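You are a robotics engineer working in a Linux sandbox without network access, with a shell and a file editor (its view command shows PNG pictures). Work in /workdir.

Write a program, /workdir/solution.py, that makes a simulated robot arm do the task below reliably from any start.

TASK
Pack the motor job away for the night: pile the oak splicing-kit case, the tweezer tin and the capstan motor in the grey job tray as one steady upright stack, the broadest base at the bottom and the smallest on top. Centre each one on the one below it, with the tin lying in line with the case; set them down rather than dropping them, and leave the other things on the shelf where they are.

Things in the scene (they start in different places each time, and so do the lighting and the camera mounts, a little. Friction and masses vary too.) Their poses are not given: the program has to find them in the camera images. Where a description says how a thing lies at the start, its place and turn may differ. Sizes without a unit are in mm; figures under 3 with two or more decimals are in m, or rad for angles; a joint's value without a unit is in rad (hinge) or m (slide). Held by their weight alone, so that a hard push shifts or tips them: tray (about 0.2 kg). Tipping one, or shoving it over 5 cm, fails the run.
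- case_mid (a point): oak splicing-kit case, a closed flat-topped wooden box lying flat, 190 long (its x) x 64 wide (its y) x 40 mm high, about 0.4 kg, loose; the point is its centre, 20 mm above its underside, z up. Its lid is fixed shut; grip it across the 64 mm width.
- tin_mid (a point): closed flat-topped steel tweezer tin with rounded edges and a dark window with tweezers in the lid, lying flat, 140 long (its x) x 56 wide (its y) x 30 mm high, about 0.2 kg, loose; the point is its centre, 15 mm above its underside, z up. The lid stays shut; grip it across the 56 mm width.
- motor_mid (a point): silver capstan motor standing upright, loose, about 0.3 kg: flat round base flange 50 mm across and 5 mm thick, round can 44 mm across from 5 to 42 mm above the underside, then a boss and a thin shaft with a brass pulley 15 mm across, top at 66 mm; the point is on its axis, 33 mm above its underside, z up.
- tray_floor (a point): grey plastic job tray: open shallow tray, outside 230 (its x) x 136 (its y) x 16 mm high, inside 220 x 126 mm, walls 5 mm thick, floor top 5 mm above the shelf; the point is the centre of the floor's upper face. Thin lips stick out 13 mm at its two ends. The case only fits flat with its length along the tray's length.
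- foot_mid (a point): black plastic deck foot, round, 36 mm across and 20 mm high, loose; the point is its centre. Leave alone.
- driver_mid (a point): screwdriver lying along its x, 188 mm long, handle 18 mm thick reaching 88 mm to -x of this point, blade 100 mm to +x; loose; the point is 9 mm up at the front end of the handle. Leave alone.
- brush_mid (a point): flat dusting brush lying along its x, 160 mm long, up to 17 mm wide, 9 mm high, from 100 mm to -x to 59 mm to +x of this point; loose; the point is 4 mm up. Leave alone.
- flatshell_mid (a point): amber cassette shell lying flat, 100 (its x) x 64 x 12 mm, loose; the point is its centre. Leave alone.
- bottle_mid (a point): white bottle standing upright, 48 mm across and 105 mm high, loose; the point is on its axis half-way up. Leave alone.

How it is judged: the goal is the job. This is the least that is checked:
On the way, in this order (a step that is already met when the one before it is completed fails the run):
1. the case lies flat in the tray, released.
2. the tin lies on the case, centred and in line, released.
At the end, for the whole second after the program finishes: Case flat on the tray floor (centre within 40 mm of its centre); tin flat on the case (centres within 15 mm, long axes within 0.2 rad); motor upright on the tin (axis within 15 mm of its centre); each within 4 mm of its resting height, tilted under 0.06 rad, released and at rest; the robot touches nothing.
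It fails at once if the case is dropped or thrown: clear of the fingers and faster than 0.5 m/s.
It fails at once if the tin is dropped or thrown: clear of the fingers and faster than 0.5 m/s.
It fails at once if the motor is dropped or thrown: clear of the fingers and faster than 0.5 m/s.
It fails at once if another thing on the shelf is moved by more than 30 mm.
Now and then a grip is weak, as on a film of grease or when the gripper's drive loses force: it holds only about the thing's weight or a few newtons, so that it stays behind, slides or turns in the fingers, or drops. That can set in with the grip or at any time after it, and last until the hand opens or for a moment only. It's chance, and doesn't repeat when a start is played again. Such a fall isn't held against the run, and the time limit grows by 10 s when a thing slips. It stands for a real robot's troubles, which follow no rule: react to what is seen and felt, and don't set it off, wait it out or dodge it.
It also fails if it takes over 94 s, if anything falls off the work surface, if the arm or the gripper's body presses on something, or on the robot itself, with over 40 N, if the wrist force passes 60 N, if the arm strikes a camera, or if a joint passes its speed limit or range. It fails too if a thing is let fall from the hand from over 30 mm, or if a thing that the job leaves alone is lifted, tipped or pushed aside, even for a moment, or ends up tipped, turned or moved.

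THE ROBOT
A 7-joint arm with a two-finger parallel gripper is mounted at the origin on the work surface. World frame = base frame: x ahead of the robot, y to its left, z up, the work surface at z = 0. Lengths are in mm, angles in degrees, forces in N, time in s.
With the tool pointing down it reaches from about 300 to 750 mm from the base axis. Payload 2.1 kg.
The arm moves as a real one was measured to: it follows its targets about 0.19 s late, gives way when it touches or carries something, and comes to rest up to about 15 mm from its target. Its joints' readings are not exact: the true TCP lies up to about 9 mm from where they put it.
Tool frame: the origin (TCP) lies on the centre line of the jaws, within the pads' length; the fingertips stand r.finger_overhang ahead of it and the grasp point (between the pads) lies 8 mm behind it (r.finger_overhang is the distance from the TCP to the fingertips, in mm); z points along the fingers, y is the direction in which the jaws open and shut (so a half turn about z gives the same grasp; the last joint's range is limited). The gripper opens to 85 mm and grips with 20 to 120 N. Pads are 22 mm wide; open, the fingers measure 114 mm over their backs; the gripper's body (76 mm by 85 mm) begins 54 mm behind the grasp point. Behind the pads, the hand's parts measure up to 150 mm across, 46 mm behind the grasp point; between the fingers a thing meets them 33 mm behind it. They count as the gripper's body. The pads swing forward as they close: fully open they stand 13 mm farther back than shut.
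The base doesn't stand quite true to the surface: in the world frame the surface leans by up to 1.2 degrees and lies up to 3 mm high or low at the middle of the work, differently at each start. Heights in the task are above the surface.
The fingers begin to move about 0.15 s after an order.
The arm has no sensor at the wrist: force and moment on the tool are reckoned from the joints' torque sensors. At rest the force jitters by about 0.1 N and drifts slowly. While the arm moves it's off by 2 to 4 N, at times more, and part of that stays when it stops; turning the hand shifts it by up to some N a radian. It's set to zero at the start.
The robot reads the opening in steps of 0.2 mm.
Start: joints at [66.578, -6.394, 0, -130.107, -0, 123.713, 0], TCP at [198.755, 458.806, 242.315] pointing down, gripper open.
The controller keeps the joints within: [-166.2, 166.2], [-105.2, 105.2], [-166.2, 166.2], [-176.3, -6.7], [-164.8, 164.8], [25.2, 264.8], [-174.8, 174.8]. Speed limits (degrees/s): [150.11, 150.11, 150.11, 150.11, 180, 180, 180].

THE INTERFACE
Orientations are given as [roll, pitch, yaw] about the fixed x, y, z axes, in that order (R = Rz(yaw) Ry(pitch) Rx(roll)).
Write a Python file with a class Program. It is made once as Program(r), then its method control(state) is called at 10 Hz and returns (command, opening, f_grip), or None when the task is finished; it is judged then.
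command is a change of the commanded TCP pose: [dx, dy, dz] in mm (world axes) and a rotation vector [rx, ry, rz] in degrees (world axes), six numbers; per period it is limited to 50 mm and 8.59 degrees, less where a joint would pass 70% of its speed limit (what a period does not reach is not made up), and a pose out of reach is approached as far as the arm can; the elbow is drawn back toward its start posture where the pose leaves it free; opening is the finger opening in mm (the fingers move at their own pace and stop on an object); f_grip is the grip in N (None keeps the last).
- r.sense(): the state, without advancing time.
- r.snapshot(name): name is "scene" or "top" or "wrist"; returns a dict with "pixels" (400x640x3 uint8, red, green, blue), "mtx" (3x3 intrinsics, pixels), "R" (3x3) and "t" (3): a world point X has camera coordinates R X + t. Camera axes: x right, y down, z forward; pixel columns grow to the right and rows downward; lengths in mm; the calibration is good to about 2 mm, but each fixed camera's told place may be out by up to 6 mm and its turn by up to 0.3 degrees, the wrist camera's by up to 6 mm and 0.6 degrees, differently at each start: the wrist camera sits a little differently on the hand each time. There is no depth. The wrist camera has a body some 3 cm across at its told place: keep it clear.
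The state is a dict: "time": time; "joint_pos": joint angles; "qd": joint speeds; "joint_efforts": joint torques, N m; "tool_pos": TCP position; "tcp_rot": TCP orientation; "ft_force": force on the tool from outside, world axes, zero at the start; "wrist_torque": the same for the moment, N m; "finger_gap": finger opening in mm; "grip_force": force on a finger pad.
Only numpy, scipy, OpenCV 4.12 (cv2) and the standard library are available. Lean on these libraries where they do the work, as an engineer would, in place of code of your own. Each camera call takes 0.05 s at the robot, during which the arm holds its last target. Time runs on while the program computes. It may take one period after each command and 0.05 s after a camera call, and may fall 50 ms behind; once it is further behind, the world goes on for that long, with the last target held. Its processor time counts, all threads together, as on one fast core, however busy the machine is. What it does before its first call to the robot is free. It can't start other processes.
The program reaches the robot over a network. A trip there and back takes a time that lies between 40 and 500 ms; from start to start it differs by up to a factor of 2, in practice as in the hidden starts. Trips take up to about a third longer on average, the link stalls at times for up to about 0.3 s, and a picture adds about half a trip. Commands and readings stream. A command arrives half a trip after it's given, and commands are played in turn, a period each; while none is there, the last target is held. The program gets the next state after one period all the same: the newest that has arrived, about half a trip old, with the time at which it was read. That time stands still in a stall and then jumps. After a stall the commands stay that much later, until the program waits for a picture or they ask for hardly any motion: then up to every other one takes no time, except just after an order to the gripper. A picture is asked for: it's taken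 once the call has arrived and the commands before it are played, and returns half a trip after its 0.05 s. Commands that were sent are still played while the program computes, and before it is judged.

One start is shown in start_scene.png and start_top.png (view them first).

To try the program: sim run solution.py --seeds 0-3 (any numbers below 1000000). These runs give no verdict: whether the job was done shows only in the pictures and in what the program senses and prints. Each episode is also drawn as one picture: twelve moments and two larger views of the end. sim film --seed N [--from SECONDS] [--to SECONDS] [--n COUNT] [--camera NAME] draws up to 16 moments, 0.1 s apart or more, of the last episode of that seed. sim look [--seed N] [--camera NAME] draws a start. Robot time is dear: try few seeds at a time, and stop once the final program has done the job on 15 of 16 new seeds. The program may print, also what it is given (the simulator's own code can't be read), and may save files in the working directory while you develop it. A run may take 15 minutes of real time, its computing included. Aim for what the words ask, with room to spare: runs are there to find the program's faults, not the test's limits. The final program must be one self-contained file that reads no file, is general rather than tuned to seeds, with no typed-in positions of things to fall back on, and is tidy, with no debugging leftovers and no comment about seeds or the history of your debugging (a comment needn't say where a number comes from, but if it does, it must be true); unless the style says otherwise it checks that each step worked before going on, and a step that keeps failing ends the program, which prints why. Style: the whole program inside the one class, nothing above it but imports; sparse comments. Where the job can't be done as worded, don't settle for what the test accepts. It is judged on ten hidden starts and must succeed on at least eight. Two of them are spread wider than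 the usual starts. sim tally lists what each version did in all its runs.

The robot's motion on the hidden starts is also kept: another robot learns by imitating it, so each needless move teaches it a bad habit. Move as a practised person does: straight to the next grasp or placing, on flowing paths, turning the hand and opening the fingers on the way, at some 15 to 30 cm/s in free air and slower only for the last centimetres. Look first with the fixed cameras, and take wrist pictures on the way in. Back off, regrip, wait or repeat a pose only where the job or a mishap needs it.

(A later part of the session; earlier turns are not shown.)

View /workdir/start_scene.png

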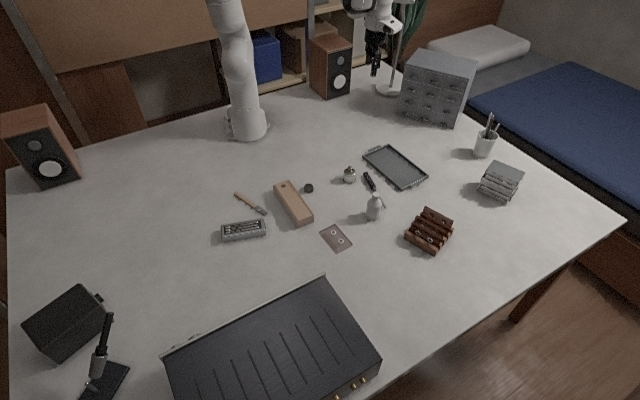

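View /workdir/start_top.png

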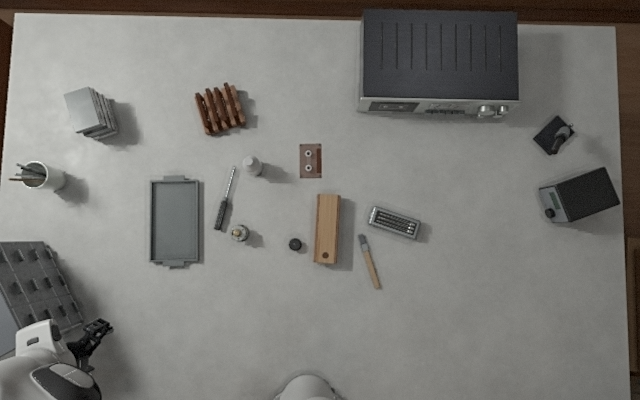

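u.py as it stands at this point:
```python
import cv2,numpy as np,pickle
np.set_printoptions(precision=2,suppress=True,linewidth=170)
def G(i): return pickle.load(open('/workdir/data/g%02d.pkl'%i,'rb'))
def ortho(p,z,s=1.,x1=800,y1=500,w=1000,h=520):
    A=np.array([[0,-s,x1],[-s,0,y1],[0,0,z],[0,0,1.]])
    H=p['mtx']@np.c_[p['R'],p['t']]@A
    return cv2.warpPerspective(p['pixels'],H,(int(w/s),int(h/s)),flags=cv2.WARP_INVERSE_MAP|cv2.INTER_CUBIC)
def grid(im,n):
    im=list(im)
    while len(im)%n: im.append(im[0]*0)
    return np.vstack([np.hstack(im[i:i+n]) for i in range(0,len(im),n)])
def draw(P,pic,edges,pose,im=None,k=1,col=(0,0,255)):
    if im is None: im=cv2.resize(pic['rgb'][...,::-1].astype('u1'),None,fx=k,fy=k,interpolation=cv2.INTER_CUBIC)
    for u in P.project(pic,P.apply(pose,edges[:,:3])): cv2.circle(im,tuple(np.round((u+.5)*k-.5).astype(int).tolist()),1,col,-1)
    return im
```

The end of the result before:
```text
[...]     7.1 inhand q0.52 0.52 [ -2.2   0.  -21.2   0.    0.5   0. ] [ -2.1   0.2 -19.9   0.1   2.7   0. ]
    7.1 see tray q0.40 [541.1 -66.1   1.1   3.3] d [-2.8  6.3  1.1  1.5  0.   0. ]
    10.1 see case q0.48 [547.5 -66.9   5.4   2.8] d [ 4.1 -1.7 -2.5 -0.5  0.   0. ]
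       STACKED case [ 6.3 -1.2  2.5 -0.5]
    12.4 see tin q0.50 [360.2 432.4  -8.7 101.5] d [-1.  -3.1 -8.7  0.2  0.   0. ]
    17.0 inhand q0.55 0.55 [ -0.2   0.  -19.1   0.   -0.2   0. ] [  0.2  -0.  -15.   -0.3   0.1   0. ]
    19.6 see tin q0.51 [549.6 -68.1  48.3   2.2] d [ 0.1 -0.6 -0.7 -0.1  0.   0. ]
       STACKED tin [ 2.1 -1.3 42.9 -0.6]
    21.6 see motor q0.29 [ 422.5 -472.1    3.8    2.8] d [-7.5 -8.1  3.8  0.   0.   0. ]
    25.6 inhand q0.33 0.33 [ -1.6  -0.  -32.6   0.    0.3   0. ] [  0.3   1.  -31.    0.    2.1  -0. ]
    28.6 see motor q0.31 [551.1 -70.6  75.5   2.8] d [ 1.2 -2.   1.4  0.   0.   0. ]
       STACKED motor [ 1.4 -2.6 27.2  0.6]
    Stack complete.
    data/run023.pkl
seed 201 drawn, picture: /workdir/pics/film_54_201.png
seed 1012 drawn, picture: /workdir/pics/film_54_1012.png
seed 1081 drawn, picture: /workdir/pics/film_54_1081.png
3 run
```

```bash
cd /workdir && cat > ends.py <<'E'
import sys,glob,os
from u import *
o=[]
for s in sys.argv[1:]:
    f=max(glob.glob('pics/film_*_%s.png'%s),key=os.path.getmtime); im=cv2.imread(f)
    a=cv2.resize(np.vstack([im[:225,:300],im[450:675,900:]]),None,fx=1,fy=1); t=np.hstack([a,im[675:,100:500],im[675:,600:]]); cv2.putText(t,s,(310,40),0,1,(0,0,255),2); o.append(t)
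cv2.imwrite('m.png',grid(o,1))
E
python3 ends.py 201 1012 1081
```

View /workdir/m.png

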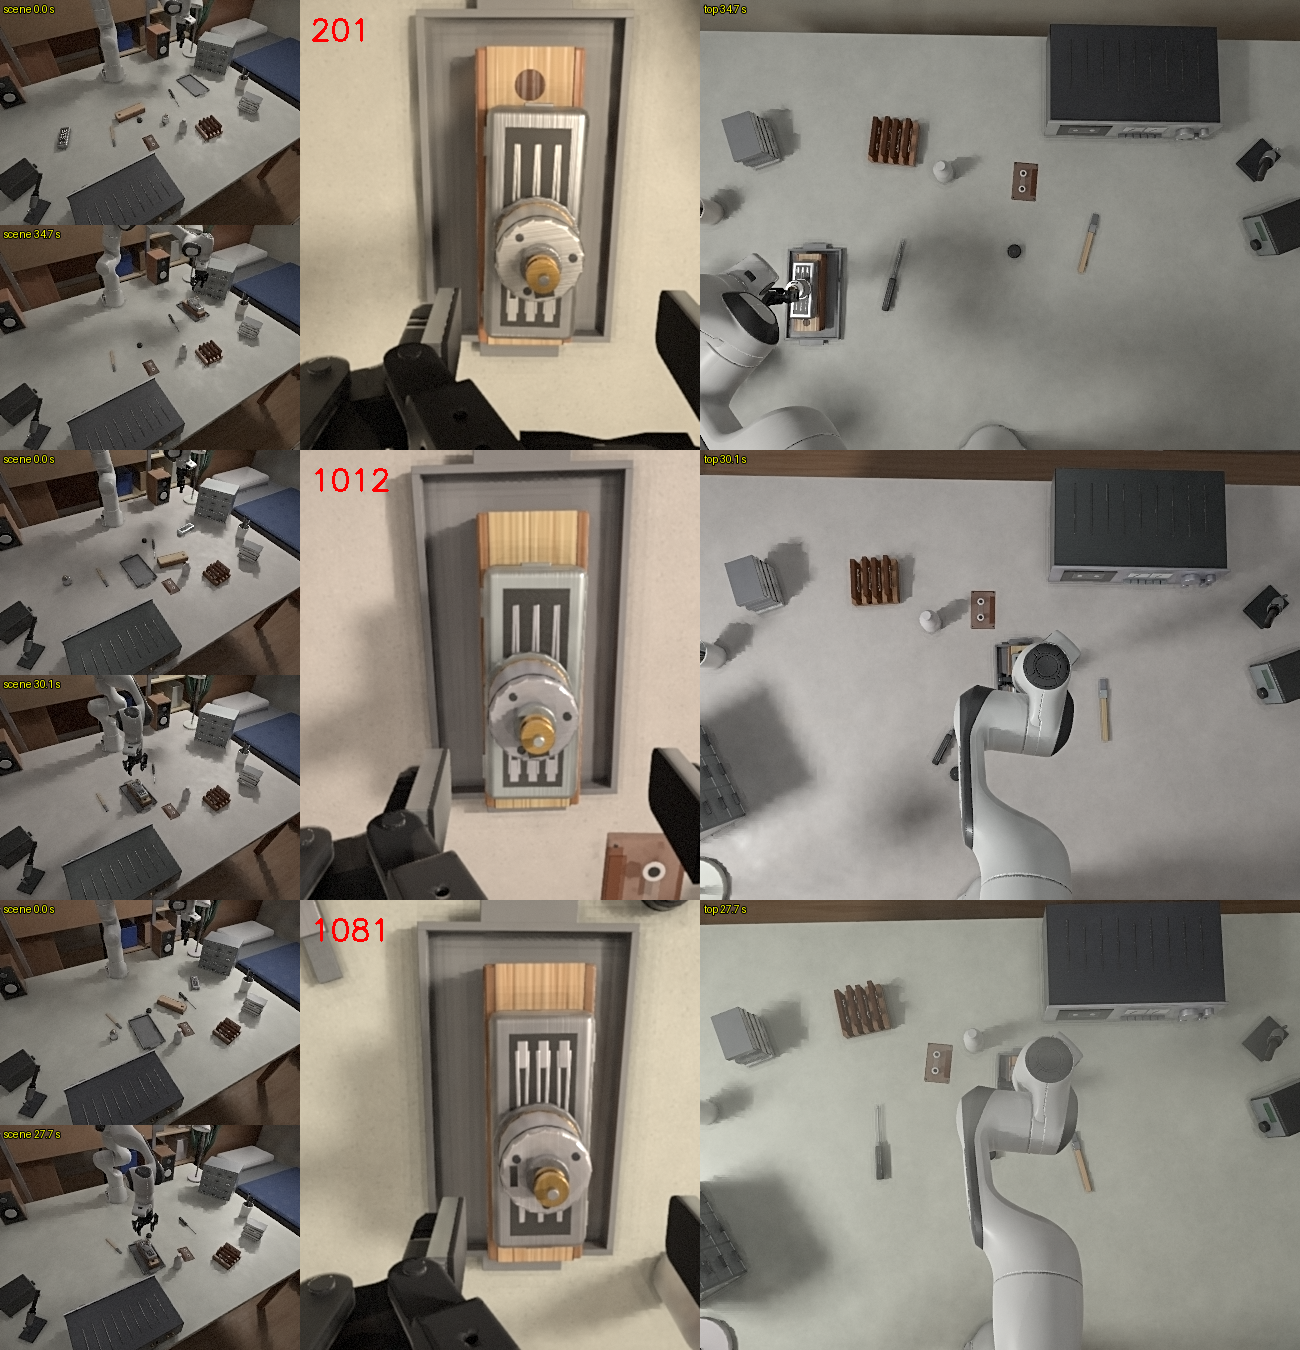

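```bash
cd /workdir && sim run solution.py --seeds 300-303 && python3 ends.py 300 301 302 303
```

View /workdir/m.png

```text
seed 300: ran (31.88 s, 0.53 s of it while the program computed)
  peaks (forces smoothed over 0.04 s; joint_speed as a share of its limit): {'wrist_N': 11.87, 'joint_speed': 0.3}
  printed:
    Stack complete.
seed 301: ran (32.95 s, 0.62 s of it while the program computed)
  peaks (forces smoothed over 0.04 s; joint_speed as a share of its limit): {'wrist_N': 10.8, 'joint_speed': 0.38}
  printed:
    Stack complete.
seed 302: ran (28.62 s, 0.77 s of it while the program computed)
  peaks (forces smoothed over 0.04 s; joint_speed as a share of its limit): {'wrist_N': 11.02, 'joint_speed': 0.29}
  printed:
    Stack complete.
seed 303: ran (33.29 s, 0.55 s of it while the program computed)
  peaks (forces smoothed over 0.04 s; joint_speed as a share of its limit): {'wrist_N': 10.59, 'joint_speed': 0.47}
  printed:
    Stack complete.
seed 300 drawn, picture: /workdir/pics/film_58_300.png
seed 301 drawn, picture: /workdir/pics/film_58_301.png
seed 302 drawn, picture: /workdir/pics/film_58_302.png
seed 303 drawn, picture: /workdir/pics/film_58_303.png
4 run
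```

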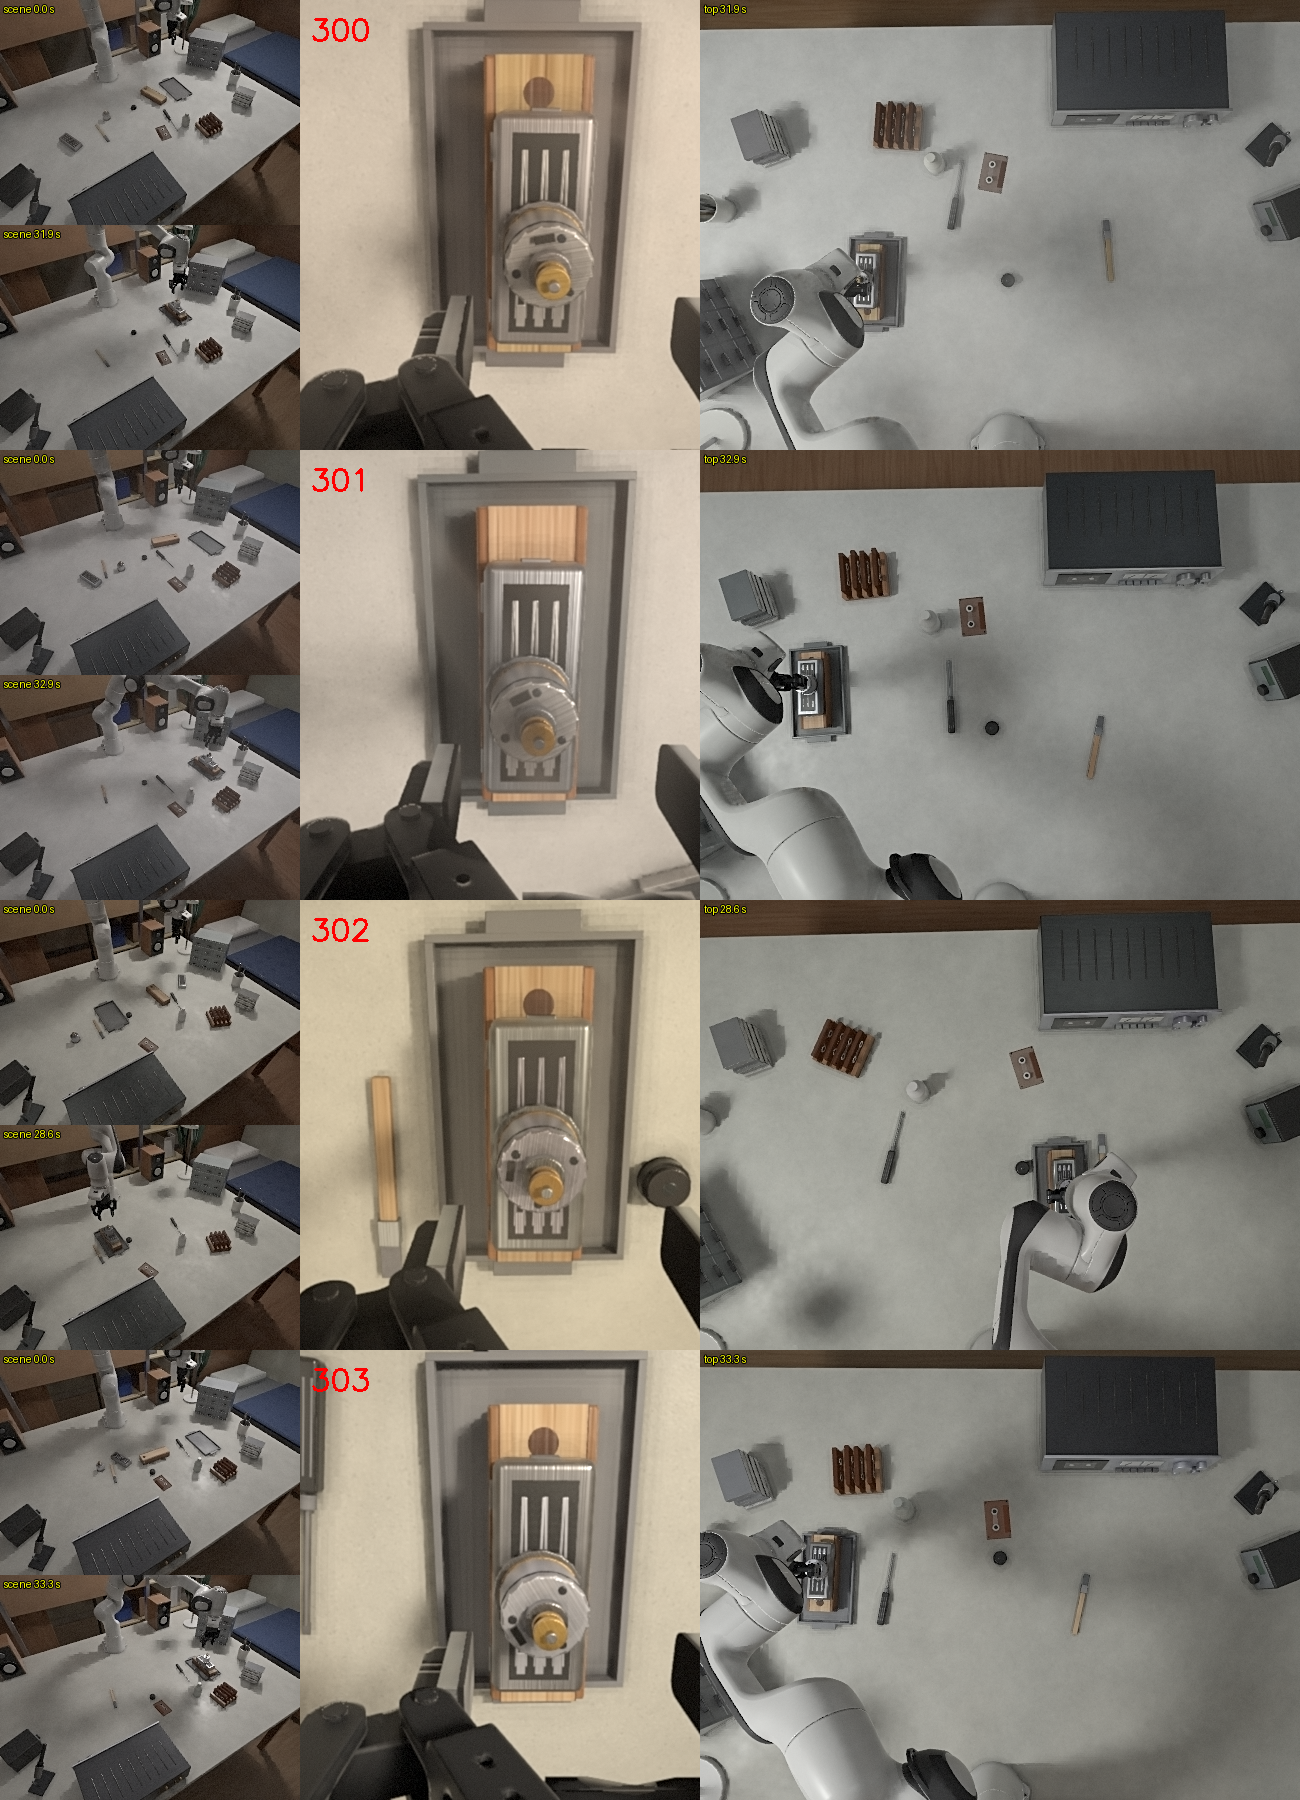

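```bash
cd /workdir && sim run solution.py --seeds 304-307 && python3 ends.py 304 305 306 307
```

View /workdir/m.png

```text
seed 304: ran (31.67 s, 0.76 s of it while the program computed)
  peaks (forces smoothed over 0.04 s; joint_speed as a share of its limit): {'wrist_N': 9.66, 'joint_speed': 0.27}
  printed:
    The motor: it slipped out of the fingers.
    Stack complete.
seed 305: ran (32.97 s, 0.72 s of it while the program computed)
  peaks (forces smoothed over 0.04 s; joint_speed as a share of its limit): {'wrist_N': 12.17, 'joint_speed': 0.42}
  printed:
    Stack complete.
seed 306: ran (35.24 s, 0.74 s of it while the program computed)
  peaks (forces smoothed over 0.04 s; joint_speed as a share of its limit): {'wrist_N': 9.05, 'joint_speed': 0.51}
  printed:
    The case: it slipped out of the fingers.
    Stack complete.
seed 307: ran (29.18 s, 0.73 s of it while the program computed)
  peaks (forces smoothed over 0.04 s; joint_speed as a share of its limit): {'wrist_N': 10.85, 'joint_speed': 0.28}
  printed:
    Stack complete.
seed 304 drawn, picture: /workdir/pics/film_62_304.png
seed 305 drawn, picture: /workdir/pics/film_62_305.png
seed 306 drawn, picture: /workdir/pics/film_62_306.png
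seed 307 drawn, picture: /workdir/pics/film_62_307.png
4 run
```

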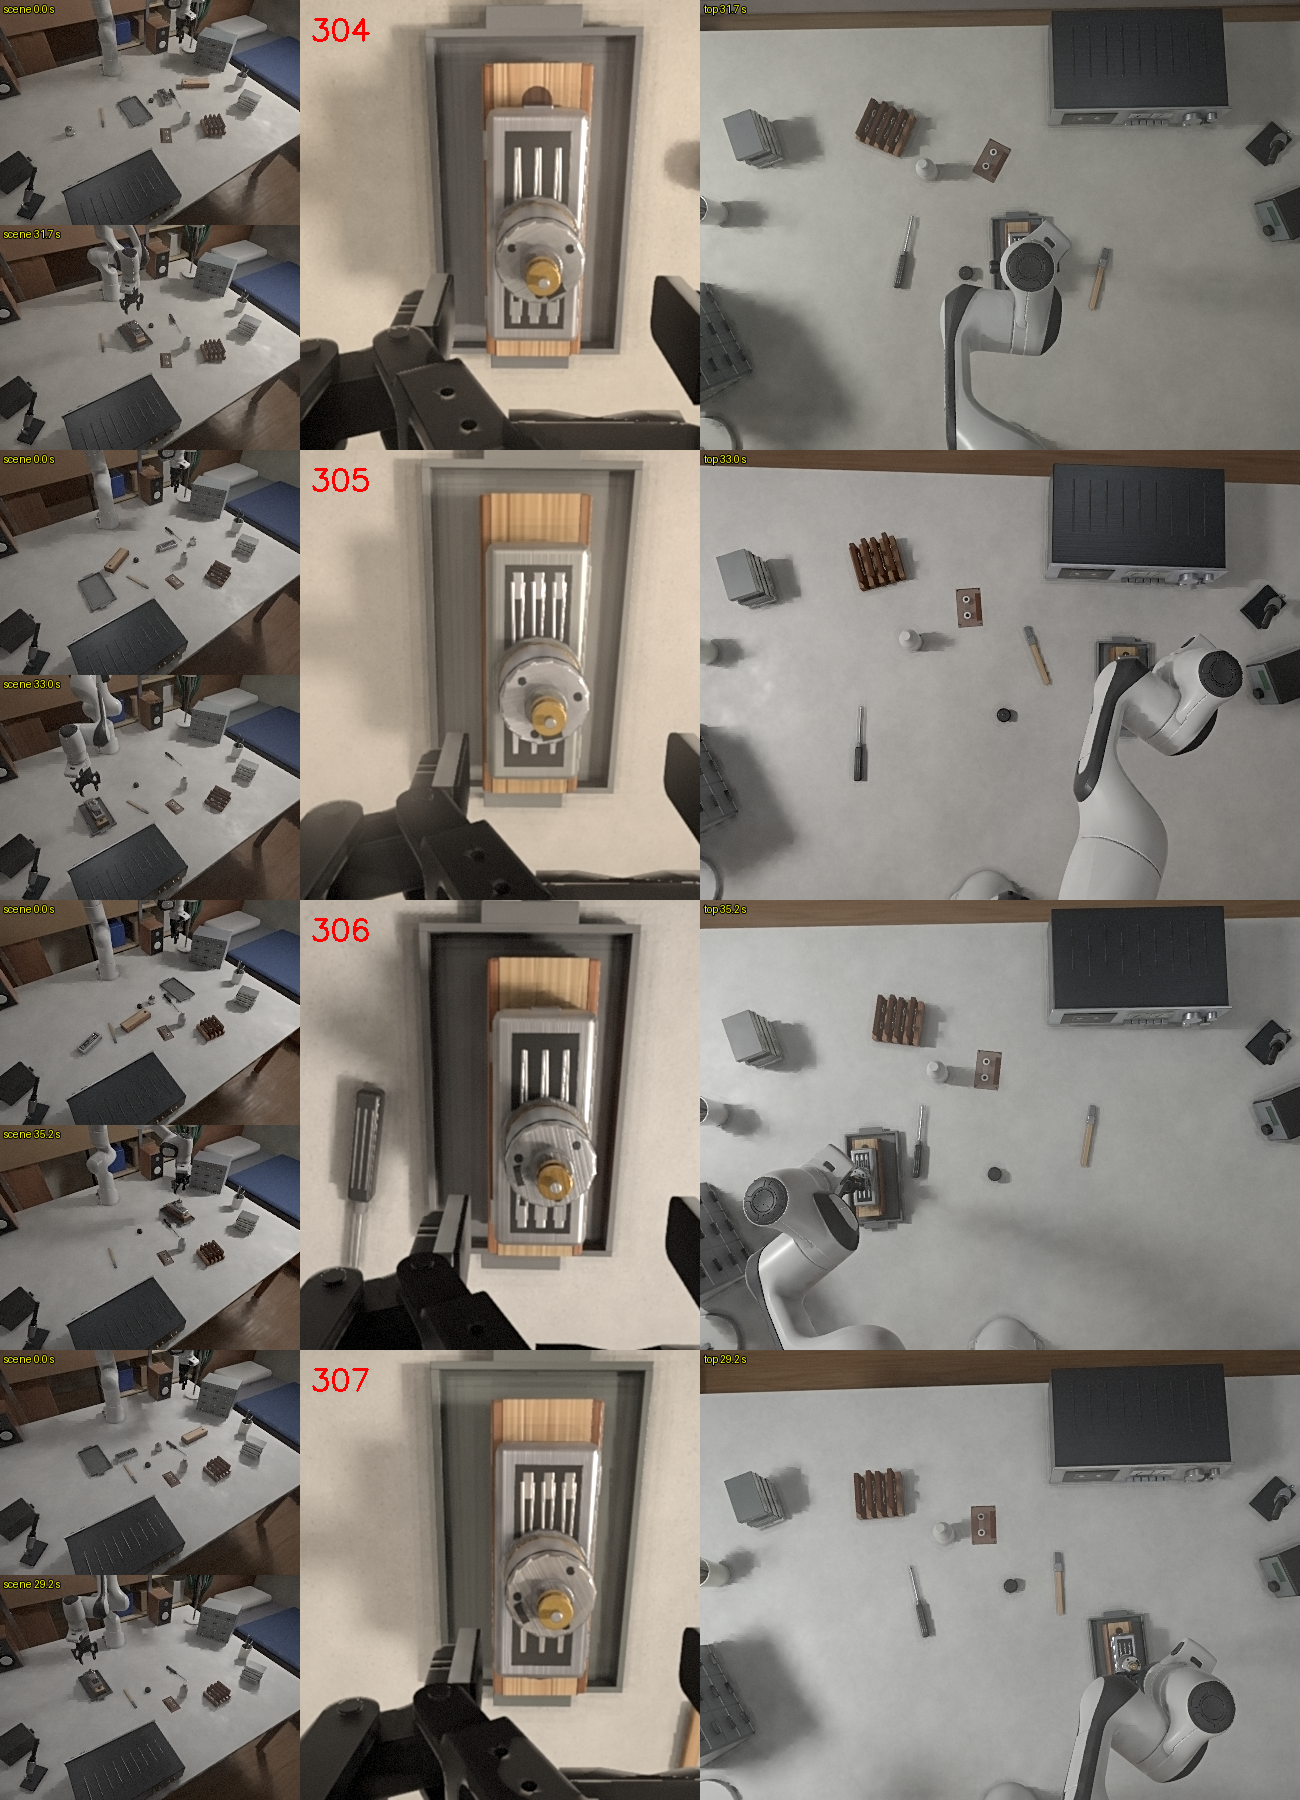

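```bash
cd /workdir && sim run solution.py --seeds 308-311 && python3 ends.py 308 309 310 311
```

View /workdir/m.png

```text
seed 308: ran (33.68 s, 0.73 s of it while the program computed)
  peaks (forces smoothed over 0.04 s; joint_speed as a share of its limit): {'wrist_N': 11.38, 'joint_speed': 0.47}
  printed:
    Stack complete.
seed 309: ran (34.39 s, 0.62 s of it while the program computed)
  peaks (forces smoothed over 0.04 s; joint_speed as a share of its limit): {'wrist_N': 11.94, 'joint_speed': 0.3}
  printed:
    Stack complete.
seed 310: ran (30.92 s, 0.26 s of it while the program computed)
  peaks (forces smoothed over 0.04 s; joint_speed as a share of its limit): {'wrist_N': 14.05, 'joint_speed': 0.41}
  printed:
    Stack complete.
seed 311: ran (34.72 s, 0.61 s of it while the program computed)
  peaks (forces smoothed over 0.04 s; joint_speed as a share of its limit): {'wrist_N': 10.74, 'joint_speed': 0.42}
  printed:
    Stack complete.
seed 308 drawn, picture: /workdir/pics/film_66_308.png
seed 309 drawn, picture: /workdir/pics/film_66_309.png
seed 310 drawn, picture: /workdir/pics/film_66_310.png
seed 311 drawn, picture: /workdir/pics/film_66_311.png
4 run
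```

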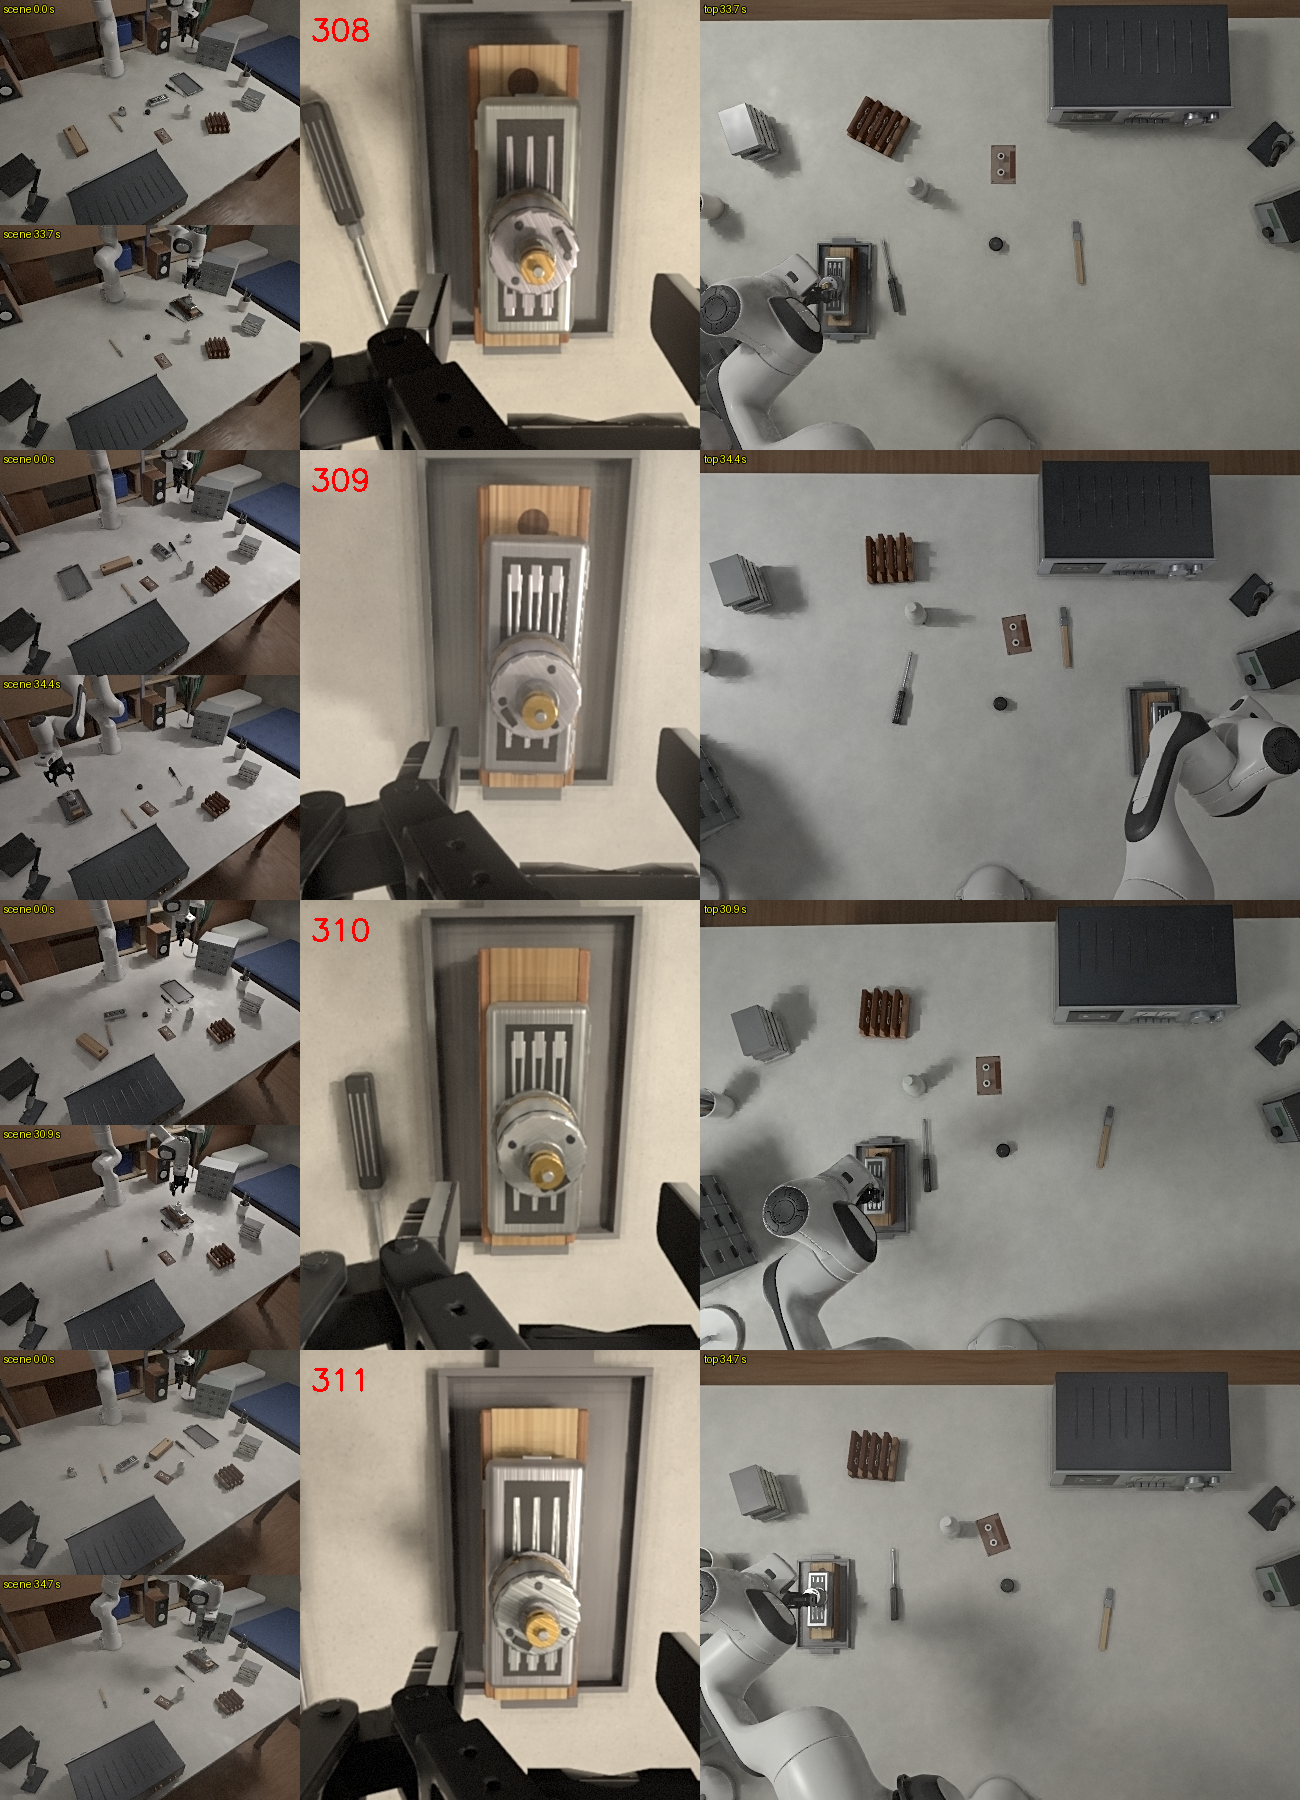

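```bash
cd /workdir && sim run solution.py --seeds 312-315 && python3 ends.py 312 313 314 315
```

View /workdir/m.png

```text
seed 312: ran (28.97 s, 0.82 s of it while the program computed)
  peaks (forces smoothed over 0.04 s; joint_speed as a share of its limit): {'wrist_N': 11.35, 'joint_speed': 0.33}
  printed:
    Stack complete.
seed 313: ran (27.44 s, 0.85 s of it while the program computed)
  peaks (forces smoothed over 0.04 s; joint_speed as a share of its limit): {'wrist_N': 14.45, 'joint_speed': 0.36}
  printed:
    Stack complete.
seed 314: ran (30.17 s, 0.9 s of it while the program computed)
  peaks (forces smoothed over 0.04 s; joint_speed as a share of its limit): {'wrist_N': 11.62, 'joint_speed': 0.33}
  printed:
    Stack complete.
seed 315: ran (35.79 s, 1.03 s of it while the program computed)
  peaks (forces smoothed over 0.04 s; joint_speed as a share of its limit): {'wrist_N': 10.61, 'joint_speed': 0.27}
  printed:
    The tin: it slipped out of the fingers.
    Stack complete.
seed 312 drawn, picture: /workdir/pics/film_70_312.png
seed 313 drawn, picture: /workdir/pics/film_70_313.png
seed 314 drawn, picture: /workdir/pics/film_70_314.png
seed 315 drawn, picture: /workdir/pics/film_70_315.png
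4 run
```

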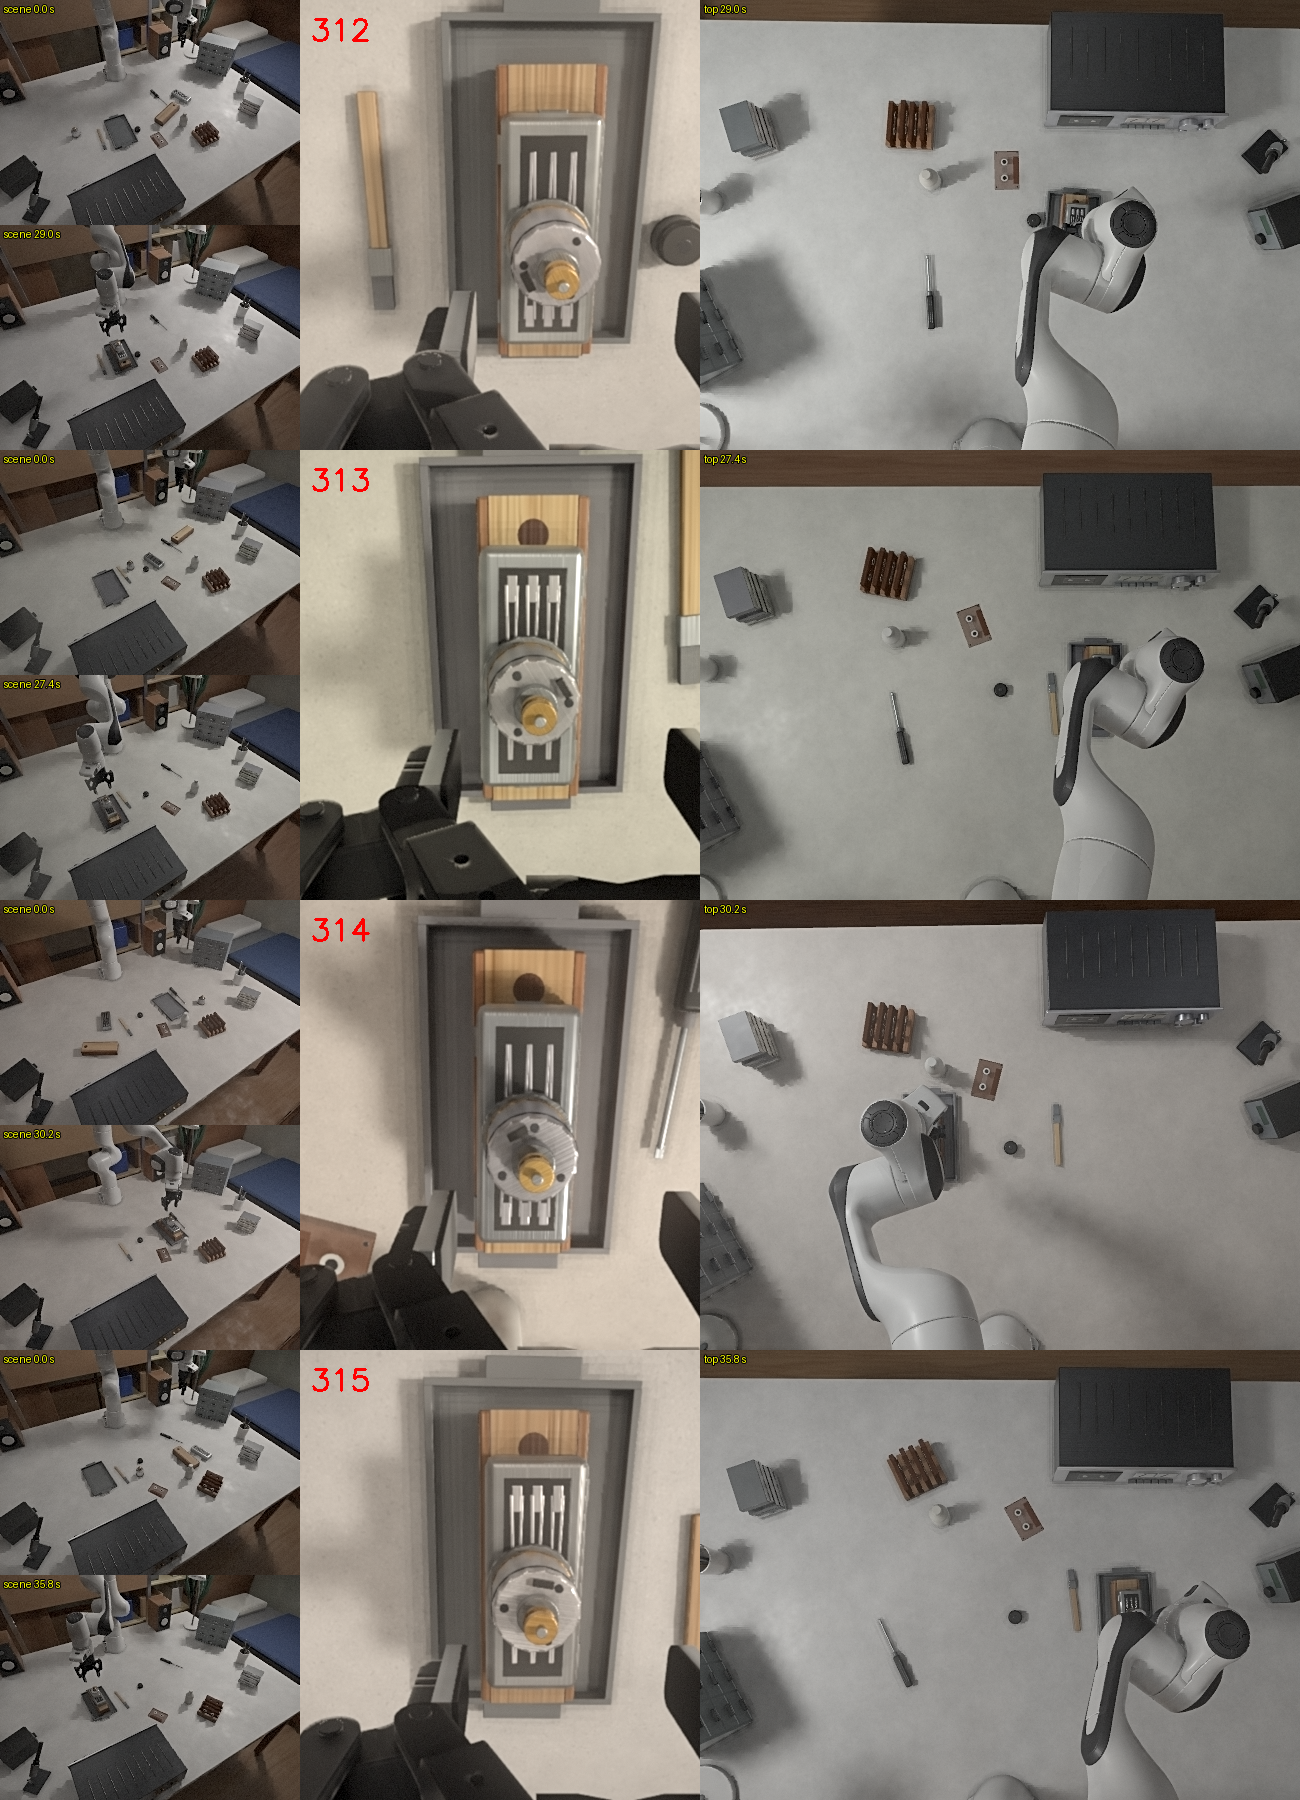

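```bash
cd /workdir && for s in $(seq 300 315); do sim film --seed $s --camera top --n 2 | tail -1; done > films.txt; cat films.txt | head -3; python3 - <<'E'
from u import *
import re
fs=re.findall(r'/workdir/\S+png',open('films.txt').read()); print(len(fs),cv2.imread(fs[0]).shape)
E
sim tally | tail -15
```

```text
picture: /workdir/pics/part_0_300.png
picture: /workdir/pics/part_1_301.png
picture: /workdir/pics/part_2_302.png
16 (450, 1200, 3)
versions 1-3: 26 runs
version 4, dev.py: 4 runs, on seeds 1-4; peak wrist force 22 N, highest fall 0 mm, largest shift of a thing to be left alone 0 mm
version 5, dev.py: 4 runs, on seeds 5,7,12,18; peak wrist force 13 N, highest fall 0 mm, largest shift of a thing to be left alone 0 mm
version 6, dev.py: 1 runs, on seeds 18; peak wrist force 12 N, highest fall 0 mm, largest shift of a thing to be left alone 0 mm
version 7, droptest.py: 1 runs, on seeds 8; peak wrist force 10 N, highest fall 33 mm, largest shift of a thing to be left alone 34 mm
version 8, droptest.py: 1 runs, on seeds 9; peak wrist force 12 N, highest fall 83 mm, largest shift of a thing to be left alone 0 mm
version 9, droptest.py: 1 runs, on seeds 10; peak wrist force 11 N, highest fall 31 mm, largest shift of a thing to be left alone 0 mm
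version 10, dev.py: 4 runs, on seeds 100-103; peak wrist force 12 N, highest fall 2 mm, largest shift of a thing to be left alone 0 mm
version 11, dev.py: 4 runs, on seeds 103-106; peak wrist force 13 N, highest fall 2 mm, largest shift of a thing to be left alone 0 mm
version 12, solution.py: 4 runs, on seeds 200-203; peak wrist force 38 N, highest fall 0 mm, largest shift of a thing to be left alone 0 mm
version 13, dev.py: 1 runs, on seeds 201; peak wrist force 27 N, highest fall 0 mm, largest shift of a thing to be left alone 0 mm
version 14, dev.py: 3 runs, on seeds 201,1012,1081; peak wrist force 13 N, highest fall 0 mm, largest shift of a thing to be left alone 0 mm
version 15, solution.py as it stands: 16 runs, on seeds 300-315; peak wrist force 14 N, highest fall 0 mm, largest shift of a thing to be left alone 0 mm
```

```bash
cd /workdir && grep -nEi 'seed|debug|pickle|open\(|todo:' solution.py; grep -n 'print(' solution.py; grep -nE '^[^ ]' solution.py; wc -l solution.py
```

```text
77:        while todo:
108:        if todo:
66:            print("Stopped:", why)
86:                print(f"The {name}: {why}.")
94:        print("Stack complete.")
166:            print(f"The {name}: it touched down too early.")
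594:            print("The tray is unclear in the wrist picture; going by the top camera.")
1:from itertools import dropwhile
3:import cv2
4:import numpy as np
5:from numpy.lib.stride_tricks import sliding_window_view
6:from scipy import ndimage, signal
7:from scipy.spatial.transform import Rotation
10:class Program:
869 solution.py
```

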